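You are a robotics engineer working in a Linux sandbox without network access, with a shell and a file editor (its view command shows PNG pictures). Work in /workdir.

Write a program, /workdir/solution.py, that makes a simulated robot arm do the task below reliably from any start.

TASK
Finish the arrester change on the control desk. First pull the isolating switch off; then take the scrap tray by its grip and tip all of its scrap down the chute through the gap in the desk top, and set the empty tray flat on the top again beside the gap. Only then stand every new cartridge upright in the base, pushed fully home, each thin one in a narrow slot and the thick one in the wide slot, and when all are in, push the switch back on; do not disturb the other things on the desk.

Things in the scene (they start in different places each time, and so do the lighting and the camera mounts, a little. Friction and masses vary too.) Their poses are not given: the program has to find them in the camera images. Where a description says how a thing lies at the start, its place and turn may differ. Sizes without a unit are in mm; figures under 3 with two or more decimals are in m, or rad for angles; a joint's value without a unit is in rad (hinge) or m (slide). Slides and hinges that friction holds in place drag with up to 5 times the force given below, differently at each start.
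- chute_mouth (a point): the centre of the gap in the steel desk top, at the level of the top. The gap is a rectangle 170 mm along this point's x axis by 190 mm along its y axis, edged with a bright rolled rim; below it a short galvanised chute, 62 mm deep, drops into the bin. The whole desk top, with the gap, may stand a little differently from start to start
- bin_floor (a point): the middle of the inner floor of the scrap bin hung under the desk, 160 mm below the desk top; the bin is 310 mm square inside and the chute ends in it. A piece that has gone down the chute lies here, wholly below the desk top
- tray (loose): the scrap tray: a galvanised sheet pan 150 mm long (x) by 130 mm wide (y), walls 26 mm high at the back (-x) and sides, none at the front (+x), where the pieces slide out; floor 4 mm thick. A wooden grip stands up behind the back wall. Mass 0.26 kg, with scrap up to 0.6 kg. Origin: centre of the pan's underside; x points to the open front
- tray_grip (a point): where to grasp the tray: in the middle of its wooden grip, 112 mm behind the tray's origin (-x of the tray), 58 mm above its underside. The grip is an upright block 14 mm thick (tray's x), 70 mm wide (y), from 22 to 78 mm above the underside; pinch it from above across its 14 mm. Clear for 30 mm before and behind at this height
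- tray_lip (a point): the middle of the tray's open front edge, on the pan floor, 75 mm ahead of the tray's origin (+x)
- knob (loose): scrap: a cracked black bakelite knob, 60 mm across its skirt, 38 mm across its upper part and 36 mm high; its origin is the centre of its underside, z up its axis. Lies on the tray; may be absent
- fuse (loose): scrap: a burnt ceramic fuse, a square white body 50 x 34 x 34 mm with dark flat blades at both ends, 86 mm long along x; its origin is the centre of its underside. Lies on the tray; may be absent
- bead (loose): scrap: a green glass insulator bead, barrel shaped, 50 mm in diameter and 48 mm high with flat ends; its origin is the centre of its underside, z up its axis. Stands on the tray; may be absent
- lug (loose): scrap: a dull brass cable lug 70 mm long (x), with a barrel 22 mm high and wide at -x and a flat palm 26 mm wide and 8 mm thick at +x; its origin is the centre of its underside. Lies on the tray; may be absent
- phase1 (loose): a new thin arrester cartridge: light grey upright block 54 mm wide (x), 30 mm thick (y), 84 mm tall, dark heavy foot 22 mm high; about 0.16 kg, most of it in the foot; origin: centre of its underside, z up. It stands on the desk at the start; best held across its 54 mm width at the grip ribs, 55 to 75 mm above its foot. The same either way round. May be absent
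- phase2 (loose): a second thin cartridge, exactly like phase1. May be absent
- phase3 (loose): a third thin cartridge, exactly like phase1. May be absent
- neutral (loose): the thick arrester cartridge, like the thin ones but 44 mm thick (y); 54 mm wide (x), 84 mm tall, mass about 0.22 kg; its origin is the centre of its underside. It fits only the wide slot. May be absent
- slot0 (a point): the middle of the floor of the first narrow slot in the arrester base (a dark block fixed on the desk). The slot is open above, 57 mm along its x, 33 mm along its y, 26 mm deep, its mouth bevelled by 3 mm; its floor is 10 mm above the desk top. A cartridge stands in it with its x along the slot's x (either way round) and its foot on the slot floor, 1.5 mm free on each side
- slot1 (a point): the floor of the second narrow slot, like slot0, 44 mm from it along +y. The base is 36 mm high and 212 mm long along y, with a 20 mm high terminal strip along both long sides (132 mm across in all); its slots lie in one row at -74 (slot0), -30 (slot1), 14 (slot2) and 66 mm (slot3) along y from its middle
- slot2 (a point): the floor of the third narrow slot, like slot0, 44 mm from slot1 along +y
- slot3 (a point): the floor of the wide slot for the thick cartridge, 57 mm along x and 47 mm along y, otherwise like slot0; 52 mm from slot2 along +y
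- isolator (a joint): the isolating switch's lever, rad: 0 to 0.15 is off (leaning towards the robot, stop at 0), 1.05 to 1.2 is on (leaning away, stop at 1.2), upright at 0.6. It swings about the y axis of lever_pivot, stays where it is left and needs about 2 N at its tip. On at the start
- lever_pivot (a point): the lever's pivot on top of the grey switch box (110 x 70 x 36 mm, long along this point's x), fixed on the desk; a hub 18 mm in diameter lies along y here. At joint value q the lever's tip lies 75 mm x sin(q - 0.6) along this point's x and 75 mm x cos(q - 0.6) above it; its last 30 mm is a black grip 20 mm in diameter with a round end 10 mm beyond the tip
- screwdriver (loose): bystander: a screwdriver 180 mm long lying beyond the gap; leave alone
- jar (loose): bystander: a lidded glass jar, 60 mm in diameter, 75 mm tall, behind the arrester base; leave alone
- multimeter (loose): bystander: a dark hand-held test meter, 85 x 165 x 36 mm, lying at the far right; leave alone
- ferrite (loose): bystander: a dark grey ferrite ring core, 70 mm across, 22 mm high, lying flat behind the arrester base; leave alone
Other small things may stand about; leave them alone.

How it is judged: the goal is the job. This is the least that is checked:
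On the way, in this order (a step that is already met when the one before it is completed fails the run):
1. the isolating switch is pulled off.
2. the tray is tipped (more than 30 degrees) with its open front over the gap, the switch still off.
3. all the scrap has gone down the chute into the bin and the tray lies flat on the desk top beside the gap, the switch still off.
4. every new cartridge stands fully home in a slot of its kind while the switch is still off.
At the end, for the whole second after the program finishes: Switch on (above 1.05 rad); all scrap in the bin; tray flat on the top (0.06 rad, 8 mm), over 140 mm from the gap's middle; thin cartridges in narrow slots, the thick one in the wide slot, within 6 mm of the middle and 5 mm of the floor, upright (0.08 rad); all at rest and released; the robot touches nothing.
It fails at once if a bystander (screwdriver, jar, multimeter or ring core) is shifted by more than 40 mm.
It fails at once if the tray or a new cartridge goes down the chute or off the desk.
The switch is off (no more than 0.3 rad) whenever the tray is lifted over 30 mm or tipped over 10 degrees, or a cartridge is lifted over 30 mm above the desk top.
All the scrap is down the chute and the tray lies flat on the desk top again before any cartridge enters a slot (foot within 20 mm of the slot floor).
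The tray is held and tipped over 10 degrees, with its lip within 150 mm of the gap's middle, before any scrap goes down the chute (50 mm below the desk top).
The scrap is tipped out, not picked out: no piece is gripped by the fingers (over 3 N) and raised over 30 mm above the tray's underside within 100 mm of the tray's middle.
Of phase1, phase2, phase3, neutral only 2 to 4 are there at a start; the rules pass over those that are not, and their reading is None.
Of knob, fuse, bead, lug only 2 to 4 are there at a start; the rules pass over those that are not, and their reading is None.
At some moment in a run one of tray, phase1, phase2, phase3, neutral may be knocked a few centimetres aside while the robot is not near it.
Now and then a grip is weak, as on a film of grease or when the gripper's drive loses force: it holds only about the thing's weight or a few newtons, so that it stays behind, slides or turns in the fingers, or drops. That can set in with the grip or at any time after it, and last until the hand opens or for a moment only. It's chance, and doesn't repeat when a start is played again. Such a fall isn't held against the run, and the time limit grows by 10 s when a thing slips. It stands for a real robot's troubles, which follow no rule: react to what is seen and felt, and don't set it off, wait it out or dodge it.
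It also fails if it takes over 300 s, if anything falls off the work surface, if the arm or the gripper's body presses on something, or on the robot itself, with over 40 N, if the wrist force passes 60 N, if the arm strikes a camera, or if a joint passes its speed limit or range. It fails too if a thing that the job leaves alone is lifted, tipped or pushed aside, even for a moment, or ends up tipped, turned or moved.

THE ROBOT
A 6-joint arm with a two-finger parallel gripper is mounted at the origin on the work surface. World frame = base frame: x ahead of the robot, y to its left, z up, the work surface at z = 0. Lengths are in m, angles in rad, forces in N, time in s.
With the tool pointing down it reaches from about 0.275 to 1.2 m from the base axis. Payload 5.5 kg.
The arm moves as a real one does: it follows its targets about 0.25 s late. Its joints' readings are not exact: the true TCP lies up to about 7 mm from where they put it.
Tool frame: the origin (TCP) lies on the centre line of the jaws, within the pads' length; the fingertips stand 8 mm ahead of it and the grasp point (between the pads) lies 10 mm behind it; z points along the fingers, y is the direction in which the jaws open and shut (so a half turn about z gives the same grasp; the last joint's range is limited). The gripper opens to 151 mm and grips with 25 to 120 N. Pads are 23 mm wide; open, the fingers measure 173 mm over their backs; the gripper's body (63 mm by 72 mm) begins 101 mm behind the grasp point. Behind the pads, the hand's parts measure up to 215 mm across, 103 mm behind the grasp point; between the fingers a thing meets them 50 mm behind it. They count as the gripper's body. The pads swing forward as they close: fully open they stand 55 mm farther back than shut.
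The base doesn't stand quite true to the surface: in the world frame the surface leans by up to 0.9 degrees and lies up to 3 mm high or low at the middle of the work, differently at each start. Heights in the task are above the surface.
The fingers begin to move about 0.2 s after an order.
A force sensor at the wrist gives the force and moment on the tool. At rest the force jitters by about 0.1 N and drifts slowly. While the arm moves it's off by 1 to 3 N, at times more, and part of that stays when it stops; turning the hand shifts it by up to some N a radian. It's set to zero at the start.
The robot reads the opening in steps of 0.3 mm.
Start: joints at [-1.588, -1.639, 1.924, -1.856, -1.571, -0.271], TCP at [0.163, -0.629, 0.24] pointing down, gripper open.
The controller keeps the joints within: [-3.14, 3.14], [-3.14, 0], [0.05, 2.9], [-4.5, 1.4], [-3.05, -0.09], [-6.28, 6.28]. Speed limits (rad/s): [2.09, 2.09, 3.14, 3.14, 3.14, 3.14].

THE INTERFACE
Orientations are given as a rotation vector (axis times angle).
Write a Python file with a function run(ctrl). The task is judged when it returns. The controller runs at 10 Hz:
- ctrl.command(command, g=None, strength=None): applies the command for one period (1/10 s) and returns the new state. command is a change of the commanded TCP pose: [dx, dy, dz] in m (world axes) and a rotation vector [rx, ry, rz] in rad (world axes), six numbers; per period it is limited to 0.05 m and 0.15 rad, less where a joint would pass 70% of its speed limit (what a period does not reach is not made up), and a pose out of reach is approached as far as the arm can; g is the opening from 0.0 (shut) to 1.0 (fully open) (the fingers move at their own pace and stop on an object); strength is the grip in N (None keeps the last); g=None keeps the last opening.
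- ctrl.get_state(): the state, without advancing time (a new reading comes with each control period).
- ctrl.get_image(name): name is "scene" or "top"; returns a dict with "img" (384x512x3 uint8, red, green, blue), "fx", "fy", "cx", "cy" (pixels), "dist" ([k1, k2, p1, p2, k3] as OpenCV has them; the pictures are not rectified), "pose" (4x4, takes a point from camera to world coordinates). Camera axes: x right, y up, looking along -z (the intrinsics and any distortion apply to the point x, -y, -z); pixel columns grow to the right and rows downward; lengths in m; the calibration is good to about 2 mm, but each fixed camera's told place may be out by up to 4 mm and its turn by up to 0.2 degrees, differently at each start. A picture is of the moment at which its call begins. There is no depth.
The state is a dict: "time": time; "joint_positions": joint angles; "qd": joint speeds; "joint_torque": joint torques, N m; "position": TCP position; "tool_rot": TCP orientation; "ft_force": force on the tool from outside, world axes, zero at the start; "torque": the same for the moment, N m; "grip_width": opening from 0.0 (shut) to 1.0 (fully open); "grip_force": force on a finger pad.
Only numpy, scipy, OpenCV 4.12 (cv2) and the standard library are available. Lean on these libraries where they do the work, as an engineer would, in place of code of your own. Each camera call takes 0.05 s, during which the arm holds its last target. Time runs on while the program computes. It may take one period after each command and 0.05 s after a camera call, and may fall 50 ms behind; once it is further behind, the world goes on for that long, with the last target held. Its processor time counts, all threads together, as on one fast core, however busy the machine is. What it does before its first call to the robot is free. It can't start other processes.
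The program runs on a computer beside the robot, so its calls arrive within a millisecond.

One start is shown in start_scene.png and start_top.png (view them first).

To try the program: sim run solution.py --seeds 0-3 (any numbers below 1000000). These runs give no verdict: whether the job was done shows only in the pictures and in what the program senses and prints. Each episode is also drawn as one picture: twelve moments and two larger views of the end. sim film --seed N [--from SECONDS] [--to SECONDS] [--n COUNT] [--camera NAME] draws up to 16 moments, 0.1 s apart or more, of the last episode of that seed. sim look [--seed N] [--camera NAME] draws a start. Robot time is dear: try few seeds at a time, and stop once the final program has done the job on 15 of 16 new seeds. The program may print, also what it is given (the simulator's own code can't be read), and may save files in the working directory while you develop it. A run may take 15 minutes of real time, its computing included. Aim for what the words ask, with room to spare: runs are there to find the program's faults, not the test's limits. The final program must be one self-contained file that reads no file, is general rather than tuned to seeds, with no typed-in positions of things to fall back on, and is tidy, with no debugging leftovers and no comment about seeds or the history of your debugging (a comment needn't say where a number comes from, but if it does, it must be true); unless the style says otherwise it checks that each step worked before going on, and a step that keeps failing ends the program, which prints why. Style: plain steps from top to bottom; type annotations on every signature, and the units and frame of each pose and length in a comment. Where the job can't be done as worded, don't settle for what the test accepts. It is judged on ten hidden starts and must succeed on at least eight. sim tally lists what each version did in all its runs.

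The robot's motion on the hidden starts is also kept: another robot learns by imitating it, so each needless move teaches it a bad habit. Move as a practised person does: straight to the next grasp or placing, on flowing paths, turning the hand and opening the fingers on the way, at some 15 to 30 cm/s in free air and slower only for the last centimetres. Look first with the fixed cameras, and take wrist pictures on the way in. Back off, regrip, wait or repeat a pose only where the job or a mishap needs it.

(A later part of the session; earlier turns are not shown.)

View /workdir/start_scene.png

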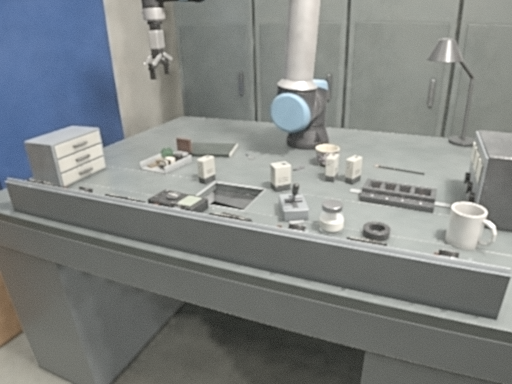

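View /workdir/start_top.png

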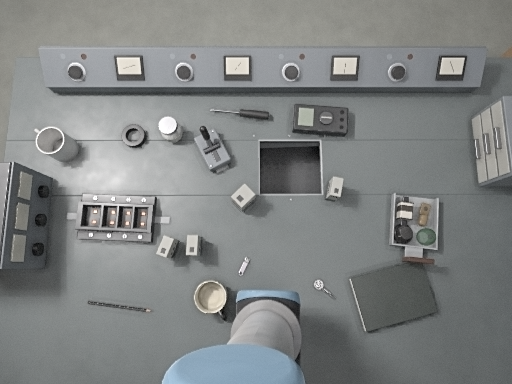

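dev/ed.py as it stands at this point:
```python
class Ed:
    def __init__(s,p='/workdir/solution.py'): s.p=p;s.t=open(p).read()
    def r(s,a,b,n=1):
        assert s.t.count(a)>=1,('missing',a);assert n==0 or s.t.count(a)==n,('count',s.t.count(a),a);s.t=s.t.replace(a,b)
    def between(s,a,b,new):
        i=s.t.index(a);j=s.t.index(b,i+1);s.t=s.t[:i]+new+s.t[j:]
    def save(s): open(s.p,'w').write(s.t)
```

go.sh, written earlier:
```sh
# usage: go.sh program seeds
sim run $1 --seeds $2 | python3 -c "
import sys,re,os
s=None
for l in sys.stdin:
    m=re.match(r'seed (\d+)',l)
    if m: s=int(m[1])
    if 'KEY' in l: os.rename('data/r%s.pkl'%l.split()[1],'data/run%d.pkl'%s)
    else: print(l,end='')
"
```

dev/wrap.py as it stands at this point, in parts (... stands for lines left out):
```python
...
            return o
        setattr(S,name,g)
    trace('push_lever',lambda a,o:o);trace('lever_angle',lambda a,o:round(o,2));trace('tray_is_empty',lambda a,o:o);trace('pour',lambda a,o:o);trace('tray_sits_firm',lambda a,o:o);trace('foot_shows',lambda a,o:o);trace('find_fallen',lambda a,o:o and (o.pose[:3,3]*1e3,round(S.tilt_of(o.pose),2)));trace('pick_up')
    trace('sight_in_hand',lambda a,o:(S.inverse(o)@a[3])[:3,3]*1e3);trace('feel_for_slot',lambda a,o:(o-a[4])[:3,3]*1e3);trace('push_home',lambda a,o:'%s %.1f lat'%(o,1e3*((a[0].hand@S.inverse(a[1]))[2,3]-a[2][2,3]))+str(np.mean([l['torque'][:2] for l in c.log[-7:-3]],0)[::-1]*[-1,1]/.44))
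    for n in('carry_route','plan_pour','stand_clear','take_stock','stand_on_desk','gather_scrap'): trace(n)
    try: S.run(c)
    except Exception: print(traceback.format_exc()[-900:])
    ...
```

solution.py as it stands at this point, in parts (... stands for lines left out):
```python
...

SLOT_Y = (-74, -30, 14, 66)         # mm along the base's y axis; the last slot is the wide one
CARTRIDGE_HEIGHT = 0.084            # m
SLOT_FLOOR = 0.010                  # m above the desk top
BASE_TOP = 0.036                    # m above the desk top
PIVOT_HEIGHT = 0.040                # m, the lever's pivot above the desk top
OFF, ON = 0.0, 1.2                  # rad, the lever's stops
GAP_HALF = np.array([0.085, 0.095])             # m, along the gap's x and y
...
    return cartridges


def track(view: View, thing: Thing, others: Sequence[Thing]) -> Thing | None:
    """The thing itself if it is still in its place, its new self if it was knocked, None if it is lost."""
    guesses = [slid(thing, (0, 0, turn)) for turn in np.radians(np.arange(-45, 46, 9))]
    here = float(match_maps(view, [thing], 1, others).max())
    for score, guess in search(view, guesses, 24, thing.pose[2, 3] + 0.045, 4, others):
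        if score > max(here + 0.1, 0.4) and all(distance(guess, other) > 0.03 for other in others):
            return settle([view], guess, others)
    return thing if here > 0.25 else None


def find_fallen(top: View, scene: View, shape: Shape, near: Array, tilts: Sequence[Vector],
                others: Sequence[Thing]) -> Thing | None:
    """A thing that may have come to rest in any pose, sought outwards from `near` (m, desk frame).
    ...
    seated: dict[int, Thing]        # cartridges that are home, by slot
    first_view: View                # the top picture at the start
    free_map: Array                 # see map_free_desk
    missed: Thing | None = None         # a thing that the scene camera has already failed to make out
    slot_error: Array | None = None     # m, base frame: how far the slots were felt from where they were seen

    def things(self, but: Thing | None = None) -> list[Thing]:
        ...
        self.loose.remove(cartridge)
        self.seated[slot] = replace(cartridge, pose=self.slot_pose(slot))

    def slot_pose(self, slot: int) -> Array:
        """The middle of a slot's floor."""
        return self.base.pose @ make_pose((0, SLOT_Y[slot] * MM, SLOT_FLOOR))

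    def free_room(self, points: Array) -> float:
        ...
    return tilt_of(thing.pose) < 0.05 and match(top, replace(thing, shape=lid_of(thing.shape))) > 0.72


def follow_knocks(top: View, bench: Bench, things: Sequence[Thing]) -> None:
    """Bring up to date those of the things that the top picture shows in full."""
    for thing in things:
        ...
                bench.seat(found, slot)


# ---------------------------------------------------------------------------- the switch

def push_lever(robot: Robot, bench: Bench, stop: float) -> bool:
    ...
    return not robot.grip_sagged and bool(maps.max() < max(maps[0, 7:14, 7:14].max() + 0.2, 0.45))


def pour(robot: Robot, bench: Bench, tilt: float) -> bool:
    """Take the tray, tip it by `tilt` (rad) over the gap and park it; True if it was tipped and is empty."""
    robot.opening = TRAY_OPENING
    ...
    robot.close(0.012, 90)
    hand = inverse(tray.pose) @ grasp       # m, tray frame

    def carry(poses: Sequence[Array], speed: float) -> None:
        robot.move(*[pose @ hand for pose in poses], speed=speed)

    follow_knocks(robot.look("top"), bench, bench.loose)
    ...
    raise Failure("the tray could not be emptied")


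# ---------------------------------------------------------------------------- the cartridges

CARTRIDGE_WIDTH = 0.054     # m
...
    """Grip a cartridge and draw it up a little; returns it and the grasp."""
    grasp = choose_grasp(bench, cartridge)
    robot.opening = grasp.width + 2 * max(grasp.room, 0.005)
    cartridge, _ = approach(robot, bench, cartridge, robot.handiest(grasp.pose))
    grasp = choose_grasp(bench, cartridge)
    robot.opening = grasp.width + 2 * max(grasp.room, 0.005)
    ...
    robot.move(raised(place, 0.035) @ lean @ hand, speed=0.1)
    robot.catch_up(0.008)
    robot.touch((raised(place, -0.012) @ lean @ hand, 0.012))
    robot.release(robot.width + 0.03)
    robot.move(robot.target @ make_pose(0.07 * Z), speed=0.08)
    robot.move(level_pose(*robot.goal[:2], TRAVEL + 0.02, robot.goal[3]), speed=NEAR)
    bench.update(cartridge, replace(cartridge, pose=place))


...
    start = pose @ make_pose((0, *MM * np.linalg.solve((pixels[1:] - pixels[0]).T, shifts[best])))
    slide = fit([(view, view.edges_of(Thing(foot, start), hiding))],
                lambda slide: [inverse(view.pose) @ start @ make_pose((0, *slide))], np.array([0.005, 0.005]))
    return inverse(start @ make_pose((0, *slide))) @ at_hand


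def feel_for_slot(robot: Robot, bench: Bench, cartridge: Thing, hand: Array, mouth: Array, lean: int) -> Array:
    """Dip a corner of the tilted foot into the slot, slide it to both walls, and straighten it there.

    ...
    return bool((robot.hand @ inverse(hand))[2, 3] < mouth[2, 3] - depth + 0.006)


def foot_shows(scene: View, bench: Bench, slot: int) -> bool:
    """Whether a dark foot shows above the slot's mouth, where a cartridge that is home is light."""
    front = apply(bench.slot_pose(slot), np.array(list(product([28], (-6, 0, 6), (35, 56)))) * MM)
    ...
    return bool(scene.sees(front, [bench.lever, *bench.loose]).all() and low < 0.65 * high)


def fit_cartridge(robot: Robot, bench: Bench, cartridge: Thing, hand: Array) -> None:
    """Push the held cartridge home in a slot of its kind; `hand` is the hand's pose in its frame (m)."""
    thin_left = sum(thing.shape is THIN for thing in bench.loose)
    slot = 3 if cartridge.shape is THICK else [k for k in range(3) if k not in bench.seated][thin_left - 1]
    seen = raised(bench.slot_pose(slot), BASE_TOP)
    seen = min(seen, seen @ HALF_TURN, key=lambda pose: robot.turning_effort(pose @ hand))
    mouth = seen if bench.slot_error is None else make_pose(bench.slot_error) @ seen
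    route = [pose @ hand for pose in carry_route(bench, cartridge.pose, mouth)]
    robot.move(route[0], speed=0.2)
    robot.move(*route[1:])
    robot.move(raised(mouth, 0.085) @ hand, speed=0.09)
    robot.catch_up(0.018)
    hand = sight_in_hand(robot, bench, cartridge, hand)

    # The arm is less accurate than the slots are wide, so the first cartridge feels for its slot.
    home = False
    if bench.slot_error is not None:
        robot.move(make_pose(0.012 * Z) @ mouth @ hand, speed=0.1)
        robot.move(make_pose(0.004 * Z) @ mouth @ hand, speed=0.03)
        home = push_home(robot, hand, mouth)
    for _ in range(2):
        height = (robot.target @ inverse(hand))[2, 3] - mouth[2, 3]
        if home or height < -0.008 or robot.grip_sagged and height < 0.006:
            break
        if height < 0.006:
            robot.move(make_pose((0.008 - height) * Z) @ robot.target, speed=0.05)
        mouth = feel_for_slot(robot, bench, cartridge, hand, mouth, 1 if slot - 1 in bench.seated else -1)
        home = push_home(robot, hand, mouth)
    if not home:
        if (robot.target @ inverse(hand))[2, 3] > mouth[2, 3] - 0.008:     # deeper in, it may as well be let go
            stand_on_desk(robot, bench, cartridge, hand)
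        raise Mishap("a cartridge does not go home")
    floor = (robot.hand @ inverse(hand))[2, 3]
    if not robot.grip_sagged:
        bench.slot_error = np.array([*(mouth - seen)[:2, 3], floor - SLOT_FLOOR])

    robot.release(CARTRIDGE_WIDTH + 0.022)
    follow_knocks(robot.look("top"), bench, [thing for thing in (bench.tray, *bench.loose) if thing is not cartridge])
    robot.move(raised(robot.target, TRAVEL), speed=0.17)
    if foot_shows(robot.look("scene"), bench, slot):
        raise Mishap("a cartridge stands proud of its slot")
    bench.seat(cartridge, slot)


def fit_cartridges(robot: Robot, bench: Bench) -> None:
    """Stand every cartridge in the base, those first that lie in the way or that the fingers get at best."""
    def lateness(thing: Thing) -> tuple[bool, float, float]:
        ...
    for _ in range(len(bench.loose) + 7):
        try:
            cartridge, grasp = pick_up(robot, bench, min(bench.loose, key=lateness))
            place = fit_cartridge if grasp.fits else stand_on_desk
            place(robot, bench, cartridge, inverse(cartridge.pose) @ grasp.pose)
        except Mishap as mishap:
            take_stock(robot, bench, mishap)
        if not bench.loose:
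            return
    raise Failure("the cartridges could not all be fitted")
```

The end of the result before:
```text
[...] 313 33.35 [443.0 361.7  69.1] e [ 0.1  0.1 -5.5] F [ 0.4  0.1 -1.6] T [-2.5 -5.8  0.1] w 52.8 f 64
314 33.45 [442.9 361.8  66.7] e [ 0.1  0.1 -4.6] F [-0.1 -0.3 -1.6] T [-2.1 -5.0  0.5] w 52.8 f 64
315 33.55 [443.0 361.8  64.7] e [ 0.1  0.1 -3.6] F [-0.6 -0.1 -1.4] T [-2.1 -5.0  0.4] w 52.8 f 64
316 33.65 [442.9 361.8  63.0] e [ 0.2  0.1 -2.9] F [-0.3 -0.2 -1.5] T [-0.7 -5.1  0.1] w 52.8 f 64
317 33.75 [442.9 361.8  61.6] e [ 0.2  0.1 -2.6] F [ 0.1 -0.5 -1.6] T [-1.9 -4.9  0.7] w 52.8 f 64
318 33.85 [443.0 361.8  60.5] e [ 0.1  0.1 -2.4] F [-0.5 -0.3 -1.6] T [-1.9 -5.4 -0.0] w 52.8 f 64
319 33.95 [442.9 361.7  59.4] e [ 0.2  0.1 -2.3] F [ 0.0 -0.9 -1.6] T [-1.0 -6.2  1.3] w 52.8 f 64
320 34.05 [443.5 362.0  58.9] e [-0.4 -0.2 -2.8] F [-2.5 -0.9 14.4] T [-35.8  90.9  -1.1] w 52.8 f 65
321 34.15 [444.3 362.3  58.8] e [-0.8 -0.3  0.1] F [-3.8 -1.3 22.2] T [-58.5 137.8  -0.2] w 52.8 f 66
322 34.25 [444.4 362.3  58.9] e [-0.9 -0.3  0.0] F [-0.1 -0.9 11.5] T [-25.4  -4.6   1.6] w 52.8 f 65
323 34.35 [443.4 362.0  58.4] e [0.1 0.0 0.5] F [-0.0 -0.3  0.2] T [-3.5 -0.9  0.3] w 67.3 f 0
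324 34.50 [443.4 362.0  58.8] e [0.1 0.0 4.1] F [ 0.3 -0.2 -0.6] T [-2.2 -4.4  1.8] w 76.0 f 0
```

```bash
cd /workdir && cp solution.py dev/v8.py && python3 - <<'E'
import sys; sys.path.insert(0,'dev')
from ed import Ed
e=Ed()
# ---- knocks
e.between('def track(view','def find_fallen','''def track(view: View, thing: Thing, others: Sequence[Thing]) -> Thing | None:
    """The thing itself if it is still in its place, its new self if it was knocked, None if it is lost."""
    guesses = [slid(thing, (0, 0, turn)) for turn in np.radians(np.arange(-45, 46, 9))]
    here = float(match_maps(view, [thing], 1, others).max())
    for score, guess in search(view, guesses, 24, thing.pose[2, 3] + 0.045, 4, others):
        if score > max(here + 0.1, 0.45) and all(distance(guess, other) > 0.03 for other in others):
            return settle([view], guess, others)
    return thing if here > 0.25 else None


''')
e.between('def follow_knocks','# ---------------------------------------------------------------------------- the switch','''def shows(view: View, thing: Thing, share: float = 1.0) -> bool:
    """Whether the arm leaves at least this share of the thing in sight."""
    return bool(view.sees(apply(thing.pose, thing.shape.edges[::5, :3]), []).mean() >= share)


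def follow_knocks(top: View, bench: Bench, things: Sequence[Thing]) -> None:
    """Bring up to date those of the things that the top picture shows in full."""
    for thing in things:
        if shows(top, thing) and not in_place(top, thing):
            now = track(top, thing, bench.things(but=thing))
            if now and in_place(top, now):
                print(f"A thing has moved by {distance(now, thing) / MM:.0f} mm; following it.")
                bench.update(thing, now)


def approach(robot: Robot, bench: Bench, thing: Thing, grasp: Array) -> Thing:
    """Bring the hand over a grasp (hand pose, m, desk frame), looking on the way in for a knock.

    Returns the thing as it now is. The scene camera can only tell that it has moved.
    """
    robot.move(grasp @ make_pose(0.105 * Z))
    robot.move(grasp @ make_pose(0.08 * Z), speed=0.09)
    view = robot.look("top")
    from_above = shows(view, thing, 0.7)
    now = track(view if from_above else robot.look("scene"), thing, bench.things(but=thing))
    if thing is bench.doubted or now and distance(now, thing) < 0.008:
        return thing
    if now is None or not from_above:
        bench.doubted = thing
        raise Mishap("a thing is not seen where it was")
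    print(f"A thing has moved by {distance(now, thing) / MM:.0f} mm; following it.")
    bench.update(thing, now)
    robot.move(now.pose @ inverse(thing.pose) @ grasp @ make_pose(0.08 * Z), speed=NEAR)
    robot.catch_up(0.015)
    return now


def uncover(robot: Robot, bench: Bench, places: Array, radius: float) -> None:
    """Swing the arm just far enough to show the top camera a radius (m) round places (m, desk frame)."""
    x, y, _, yaw = robot.goal[:4]
    bearing = np.arctan2(y, x)
    arm = robot.arm_balls()
    points = (places[:, None] * (1, 1, 0) + radius * np.array([0 * X, X, -X, Y, -Y])).reshape(-1, 3)

    def hidden(swing: float) -> int:
        balls = np.c_[apply(make_pose(turn=swing * Z), arm[:, :3]), arm[:, 3]]
        return int((~replace(bench.first_view, arm=balls).sees(points, [])).sum())

    swing = min(np.arange(-1.4, 0.8, 0.1) - bearing, key=lambda swing: (hidden(swing), abs(swing)))
    robot.move(*[make_pose(turn=share * swing * Z) @ level_pose(x, y, 0.22, yaw) for share in np.linspace(0, 1, 7)[1:]])
    robot.catch_up(0.02)


def find_again(top: View, scene: View, bench: Bench, near: Array, things: Sequence[Thing]) -> list[Thing]:
    """Find those of the things that are no longer in place, starting `near` a point (m, desk frame).

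    Returns the ones that could not be found.
    """
    lost = [thing for thing in things if not in_place(top, thing)]
    for thing in list(lost):
        others = [other for other in bench.things() if other not in lost]
        found = find_fallen(top, scene, thing.shape, near, TRAY_TILTS if thing is bench.tray else TUMBLES, others)
        if found is None:
            continue
        if tilt_of(found.pose) < 0.1 and abs(found.pose[2, 3]) < 0.005:
            found = replace(found, pose=level_pose(*found.pose[:2, 3], 0, yaw_of(found.pose)))
            found = settle([top, scene], found, others)
        lost.remove(thing)
        bench.update(thing, found)
        for slot in bench.slots_for(found):
            if np.linalg.norm((found.pose - bench.slot_pose(slot))[:3, 3]) < 0.005 and tilt_of(found.pose) < 0.1:
                bench.seat(found, slot)
    return lost


def take_stock(robot: Robot, bench: Bench, things: Sequence[Thing]) -> None:
    """After a mishap, let go, get out of the cameras' way and find the things again."""
    near = robot.hand[:3, 3]
    robot.release(min(robot.width + 0.024, STROKE))
    robot.move(robot.target @ make_pose(0.05 * Z), speed=NEAR)
    robot.move(level_pose(*robot.goal[:2], 0.22, robot.goal[3]))
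    robot.catch_up(0.05)
    for radius in (0.09, 0.25):
        uncover(robot, bench, np.array([near, *(thing.pose[:3, 3] for thing in things)]), radius)
        things = find_again(robot.look("top"), robot.look("scene"), bench, near, things)
        if not things:
            return
    raise Failure(f"{'the tray' if things[0] is bench.tray else 'a cartridge'} cannot be found any more")


''')
e.r("    missed: Thing | None = None         # a thing that the scene camera has already failed to make out","    doubted: Thing | None = None        # a thing that has had a second look because it seemed to have moved")
e.r('''    def slot_pose(self''','''    def slots_for(self, thing: Thing) -> list[int]:
        """The empty slots of the thing's kind."""
        return [slot for slot, shape in enumerate((THIN, THIN, THIN, THICK))
                if shape is thing.shape and slot not in self.seated]

    def slot_pose(self''')
# ---- tray
e.between('def pour(robot','# ---------------------------------------------------------------------------- the cartridges','''def set_tray_down(robot: Robot, bench: Bench, place: Array, hand: Array, firm: bool) -> None:
    """Lower the tray on to a place (m, desk frame) and let go; `hand` is the hand's pose in its frame (m)."""
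    margin = 0.012 if firm else 0.04        # m above the desk top, where the creeping starts
    robot.move(raised(place, margin + 0.012) @ hand, speed=0.11)
    felt = robot.touch((raised(place, margin - 0.003) @ hand, 0.04), (raised(place, -0.012) @ hand, 0.012), threshold=7)
    robot.release(TRAY_OPENING)
    bench.tray = Thing(TRAY, place)
    if not (firm and felt):
        raise Mishap("the tray slid in the fingers")


def pour(robot: Robot, bench: Bench, tilt: float) -> bool:
    """Take the tray, tip it by `tilt` (rad) over the gap and park it; True if it is empty."""
    robot.opening = TRAY_OPENING
    tray = approach(robot, bench, bench.tray, robot.handiest(bench.tray.pose @ TRAY_GRASP))
    grasp = robot.handiest(tray.pose @ TRAY_GRASP)
    robot.move(grasp, speed=NEAR)
    robot.catch_up(0.006)
    robot.close(0.012, 90)
    hand = inverse(tray.pose) @ grasp       # m, tray frame

    def carry(poses: Sequence[Array], speed: float, until: Callable[[], bool] | None = None) -> bool:
        return robot.move(*[pose @ hand for pose in poses], speed=speed, until=until)

    follow_knocks(robot.look("top"), bench, bench.loose)
    if tilt_of(tray.pose) > 0.1:            # it hangs in the gap or leans on something: draw it out first
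        bench.tray = replace(tray, pose=make_pose(0.04 * Z) @ tray.pose @ make_pose(-0.07 * X))
        carry([bench.tray.pose], 0.08)
    way, tipping = plan_pour(robot, bench, tilt)
    parking = plan_parking(robot, bench, way[-1])
    way_back = lowest_glide(bench, way[-1], parking, wrap(yaw_of(parking) - yaw_of(way[-1])))
    carry(way[:1], 0.12)
    if robot.grip_sagged and bench.tray is tray:
        set_tray_down(robot, bench, tray.pose, hand, False)
    carry(way[1:], 0.22)

    firm = tray_sits_firm(robot, bench, hand)
    height = max(way[0][2, 3], way_back[0][2, 3]) + (0 if firm else 0.03)
    if firm:
        carry(tipping, 0.12)
        robot.catch_up(0.003)
        firm = tray_sits_firm(robot, bench, hand)
        height += 0 if firm else 0.03
        carry(tipped(raised(way[-1], height), apply(tipping[-1], TRAY_LIP)[2], tilt)[-2::-1], 0.22)
    carry([raised(pose, height) for pose in way_back], 0.22)
    set_tray_down(robot, bench, parking, hand, firm and not robot.grip_sagged)

    top = robot.look("top")
    bench.tray = track(top, bench.tray, bench.things(but=bench.tray)) or bench.tray
    follow_knocks(top, bench, bench.loose)
    robot.move(raised(robot.target, TRAVEL - 0.02), speed=0.2)
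    return tray_is_empty(top, bench.tray)


def empty_tray(robot: Robot, bench: Bench) -> None:
    """Get all the scrap down the chute and leave the tray flat beside the gap."""
    tilt = 0.8      # rad
    for _ in range(5):
        try:
            if pour(robot, bench, tilt):
                return
            print("Scrap is left on the tray; tipping it more steeply.")
            tilt = 1.1
        except Mishap as mishap:
            print(f"Mishap: {mishap}.")
            take_stock(robot, bench, [bench.tray])
    raise Failure("the tray could not be emptied")


''')
e.r('''    def carry(poses: Sequence[Array], speed: float, until: Callable[[], bool] | None = None) -> bool:
        return robot.move(*[pose @ hand for pose in poses], speed=speed, until=until)''','''    def carry(poses: Sequence[Array], speed: float) -> None:
        robot.move(*[pose @ hand for pose in poses], speed=speed)''')
e.r("cartridge, _ = approach(","cartridge = approach(")
# ---- sighting: only a downward slide is believed
e.r('''    return inverse(start @ make_pose((0, *slide))) @ at_hand
''','''    _, aside, up = (inverse(pose) @ start)[:3, 3] + (0, *slide)
    return make_pose((0, -aside, -min(up, 0))) @ hand      # it can only have slid down
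''')
e.between('def feel_for_slot','def foot_shows','''def feel_for_slot(robot: Robot, bench: Bench, cartridge: Thing, hand: Array, mouth: Array, lean: int,
                  inset: float) -> Array | None:
    """Dip a corner of the tilted foot into the slot, slide it to both walls, and straighten it there.

    `hand` is the hand's pose in the cartridge's frame (m); `mouth` is the cartridge's pose (m, desk
    frame) when standing level with the slot's mouth, as believed; `lean` is the sign along the base's
    y of the way to tilt; the corner starts `inset` (m) from the walls. Returns the true `mouth`, or
    None if the slot was not felt.
    """
    walls = np.array([bench.base.pose[:3, 0], lean * bench.base.pose[:3, 1]])   # directions towards the two walls
    corner = mouth[:3, 3] + np.array([CARTRIDGE_WIDTH, thickness(cartridge)]) / 2 @ walls
    tilted = make_pose(corner, np.cross(Z, (0.13, 0.18) @ walls)) @ make_pose(-corner) @ mouth @ hand

    def dipped(height: float) -> Array:
        return make_pose(height * Z - (inset + 0.001, inset) @ walls) @ tilted

    robot.move(dipped(0.008), speed=0.1)
    robot.catch_up(0.010)
    if not robot.touch((dipped(-0.016), CREEP), threshold=4):
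        return None
    robot.move(make_pose(0.0012 * Z) @ robot.target)
    for _ in range(4):
        robot.tick()

    for way in walls:
        free = robot.moment

        def push() -> float:
            """Force (N) from the wall; the moment at the wrist, 0.44 m up, shows it far more finely."""
            return float((robot.moment - free) @ np.cross(Z, way)) / 0.44

        if not robot.move(make_pose((inset + 0.016) * way) @ robot.target, speed=0.014, until=lambda: push() > 0.8):
            return None
        flex = push() / 7000    # m: the hand gives by 1 mm to 7 N
        robot.move(make_pose(-(0.0012 + flex) * way) @ robot.target)
        robot.tick()
    felt = (robot.target - tilted)[:3, 3]
    robot.move(make_pose(felt) @ mouth @ hand, speed=0.05, until=lambda: np.linalg.norm(robot.force) > 12)
    return make_pose(felt + 0.004 * Z) @ mouth      # the corner dips about 4 mm


def push_in(robot: Robot, hand: Array, mouth: Array) -> float:
    """Lower the cartridge through its pose `mouth` (m, desk frame) until it stops; returns how deep (m) it went.

    A cartridge that gives way in the fingers seems to go deeper than the slot is.
    """
    robot.touch(*[(make_pose(-down * Z) @ mouth @ hand, speed)
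                  for down, speed in ((0.006, CREEP), (SLOT_DEPTH - 0.005, 0.03), (SLOT_DEPTH + 0.01, CREEP))])
    return float((mouth - robot.hand @ inverse(hand))[2, 3])


''')
e.between('def fit_cartridge(','def fit_cartridges','''def fit_cartridge(robot: Robot, bench: Bench, cartridge: Thing, hand: Array) -> None:
    """Push the held cartridge home in a slot of its kind; `hand` is the hand's pose in its frame (m)."""
    alike = sum(thing.shape is cartridge.shape for thing in bench.loose)
    slot = bench.slots_for(cartridge)[alike - 1]
    seen = raised(bench.slot_pose(slot), BASE_TOP)
    seen = min(seen, seen @ HALF_TURN, key=lambda pose: robot.turning_effort(pose @ hand))
    mouth = seen if bench.slot_error is None else make_pose(bench.slot_error) @ seen
    route = [pose @ hand for pose in carry_route(bench, cartridge.pose, mouth)]
    robot.move(route[0], speed=0.2)
    robot.move(*route[1:])
    robot.move(raised(mouth, 0.085) @ hand, speed=0.09)
    robot.catch_up(0.018)
    hand = sight_in_hand(robot, bench, cartridge, hand)

    # The arm is less accurate than the slots are wide, so the first cartridge feels for its slot.
    depth = 0.0     # m, of the foot below the slot's mouth
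    if bench.slot_error is not None:
        robot.move(make_pose(0.012 * Z) @ mouth @ hand, speed=0.1)
        robot.move(make_pose(0.004 * Z) @ mouth @ hand, speed=0.03)
        depth = push_in(robot, hand, mouth)
    for inset in (0.006, 0.010):
        if depth < 0.008 and not robot.grip_sagged:
            height = (robot.target @ inverse(hand) - mouth)[2, 3]
            if height < 0.006:
                robot.move(make_pose((0.008 - height) * Z) @ robot.target, speed=0.05)
            felt = feel_for_slot(robot, bench, cartridge, hand, mouth, 1 if slot - 1 in bench.seated else -1, inset)
            if felt is not None:
                mouth, depth = felt, push_in(robot, hand, felt)
    if depth < 0.008:
        stand_on_desk(robot, bench, cartridge, hand)
        raise Mishap("a cartridge would not go in and is put down for a fresh grip")

    robot.release(CARTRIDGE_WIDTH + 0.022)
    follow_knocks(robot.look("top"), bench, [thing for thing in (bench.tray, *bench.loose) if thing is not cartridge])
    robot.move(raised(robot.target, TRAVEL), speed=0.17)
    if abs(depth - SLOT_DEPTH) > 0.006 or foot_shows(robot.look("scene"), bench, slot):
        raise Mishap("a cartridge may not be home")
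    bench.seat(cartridge, slot)
    if not robot.grip_sagged:
        bench.slot_error = (mouth - seen)[:3, 3] + (SLOT_DEPTH - depth) * Z


''')
e.r('''            place = fit_cartridge if grasp.fits else stand_on_desk
            place(robot, bench, cartridge, inverse(cartridge.pose) @ grasp.pose)
        except Mishap as mishap:
            take_stock(robot, bench, mishap)
''','''            hand = inverse(cartridge.pose) @ grasp.pose
            if not grasp.fits:
                stand_on_desk(robot, bench, cartridge, hand)
                raise Mishap("a cartridge had to be stood where it can be gripped properly")
            fit_cartridge(robot, bench, cartridge, hand)
        except Mishap as mishap:
            print(f"Mishap: {mishap}.")
            take_stock(robot, bench, bench.loose)
''')
e.r('''    robot.release(robot.width + 0.03)
    robot.move(robot.target @ make_pose(0.07 * Z), speed=0.08)
    robot.move(level_pose(*robot.goal[:2], TRAVEL + 0.02, robot.goal[3]), speed=NEAR)
''','')
e.r('''SLOT_FLOOR = 0.010                  # m above the desk top
BASE_TOP = 0.036                    # m above the desk top
''','''SLOT_DEPTH = 0.026                  # m
BASE_TOP = 0.036                    # m above the desk top
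''')
e.r("SLOT_Y[slot] * MM, SLOT_FLOOR","SLOT_Y[slot] * MM, BASE_TOP - SLOT_DEPTH")
e.r("# m, base frame: how far the slots","# m, desk frame: how far the slots")
e.save()
e=Ed('dev/wrap.py')
e.r("trace('feel_for_slot',lambda a,o:(o-a[4])[:3,3]*1e3);trace('push_home',lambda a,o:'%s %.1f lat'%(o,1e3*((a[0].hand@S.inverse(a[1]))[2,3]-a[2][2,3]))+str(","trace('feel_for_slot',lambda a,o:o is not None and (o-a[4])[:3,3]*1e3);trace('push_in',lambda a,o:'%.1f lat'%(1e3*o)+str(")
e.r("'stand_clear',","'uncover','approach','set_tray_down',")
e.save()
E
grep -n SLOT_FLOOR solution.py; time bash dev/go.sh dev/wrap.py 4-7
```

```text
seed 4: ran (64.92 s, 1.32 s of it while the program computed)
  peaks (forces smoothed over 0.04 s; joint_speed as a share of its limit): {'wrist_N': 54.71, 'joint_speed': 0.48}
  printed:
    [0-74] push_lever True
    [139-139] tray_sits_firm True
    [157-157] tray_sits_firm True
    [199-199] tray_is_empty True
    [74-199] pour True
    [257-257] sight_in_hand [-0.  4.  0.]
    [257-320] feel_for_slot [ 4.   1.  -0.1]
    [320-336] push_in 25.4 lat[ 3.3 -0.5]
    [345-345] foot_shows False
    Mishap: the load slipped from the fingers.
    [458-458] sight_in_hand [-0.  -5.6  0. ]
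    [465-474] push_in 0.8 lat[0.2 0.1]
    [476-537] feel_for_slot [ 0.6  0.8 -0.8]
    [537-553] push_in 25.6 lat[2.5 0.5]
    [562-562] foot_shows False
    Stopped: the hand ran into something.
seed 5: ran (80.83 s, 1.53 s of it while the program computed)
  peaks (forces smoothed over 0.04 s; joint_speed as a share of its limit): {'wrist_N': 50.73, 'joint_speed': 0.47}
  printed:
    [0-79] push_lever True
    [150-150] tray_sits_firm True
    [168-168] tray_sits_firm True
    [218-218] tray_is_empty True
    [79-218] pour True
    [286-286] sight_in_hand [ 0.  -2.5  0. ]
    [286-345] feel_for_slot [0.4 1.1 1.1]
    [345-360] push_in 25.0 lat[ 1.5 -0.1]
    [369-369] foot_shows False
    [420-420] sight_in_hand [0.  2.8 0. ]
    [427-451] push_in 25.4 lat[ 2.3 -0.1]
    [460-460] foot_shows False
    [510-510] sight_in_hand [ 0.  -2.2  0. ]
    [517-541] push_in 26.2 lat[ 1.  -0.1]
    [550-550] foot_shows False
    [616-616] sight_in_hand [-0.   6.3  0. ]
    [623-631] push_in -0.0 lat[ 0.2 -0. ]
    [633-696] feel_for_slot [ 0.7 -1.3 -0.3]
    [696-712] push_in 25.6 lat[ 2.  -0.1]
    [721-721] foot_shows False
    Stopped: the hand ran into something.
seed 6: ran (70.59 s, 1.29 s of it while the program computed)
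  peaks (forces smoothed over 0.04 s; joint_speed as a share of its limit): {'wrist_N': 47.57, 'joint_speed': 0.51}
  printed:
    [0-73] push_lever True
    [122-122] tray_sits_firm True
    [140-140] tray_sits_firm True
    [184-184] tray_is_empty True
    [73-184] pour True
    [249-249] sight_in_hand [ 0.  -2.6  0. ]
    [249-311] feel_for_slot [4.2 0.3 1.8]
    [311-325] push_in 23.8 lat[2.8 0. ]
    A thing has moved by 76 mm; following it.
    [334-334] foot_shows False
    [382-382] sight_in_hand [ 0.  -2.4  0. ]
    [389-415] push_in 27.8 lat[1.3 0.2]
    [424-424] foot_shows False
    [479-479] sight_in_hand [-0.   5.7  0. ]
    [486-510] push_in 25.8 lat[1.2 0.2]
    [518-518] foot_shows False
    [579-579] sight_in_hand [ 0.  -1.5  0. ]
    [586-610] push_in 25.9 lat[0.1 0.1]
    [619-619] foot_shows False
    Stopped: the hand ran into something.
seed 7: ran (98.77 s, 11.92 s of it while the program computed)
  peaks (forces smoothed over 0.04 s; joint_speed as a share of its limit): {'wrist_N': 55.25, 'joint_speed': 0.52}
  printed:
    [0-76] push_lever True
    [148-148] tray_sits_firm True
    [166-166] tray_sits_firm True
    [220-220] tray_is_empty True
    [76-220] pour True
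    [282-282] sight_in_hand [-0.   0.1  0. ]
    [282-343] feel_for_slot [ 4.1  2.4 -0.9]
    [343-358] push_in 24.3 lat[ 1.4 -0.3]
    Mishap: the hand ran into something.
    [404-404] find_fallen (array([399.3, 116.7,   1.1]), 1.43)
    [404-404] find_fallen (array([420.6, 376.9,   9.4]), 0.04)
    Mishap: the fingers did not close on the thing.
    [512-512] find_fallen (array([393.6, -76.2,  -0.2]), 0.03)
    [559-559] sight_in_hand [-0.  -6.9 -0.9]
    [559-621] feel_for_slot [ 4.2  2.5 -1.1]
    [621-636] push_in 24.7 lat[ 3.  -0.6]
    [645-645] foot_shows False
    [701-701] sight_in_hand [0. 0. 0.]
    [708-715] push_in -1.0 lat[ 0.1 -0. ]
    [717-773] feel_for_slot [ 0.9  4.6 -0.3]
    [773-788] push_in 24.5 lat[ 2.2 -0.4]
    [797-797] foot_shows False
    Stopped: the hand ran into something.
seed 4 drawn, picture: /workdir/pics/film_68_4.png
seed 5 drawn, picture: /workdir/pics/film_68_5.png
seed 6 drawn, picture: /workdir/pics/film_68_6.png
seed 7 drawn, picture: /workdir/pics/film_68_7.png
4 run

real	2m36.546s
user	0m0.057s
sys	0m0.024s
```

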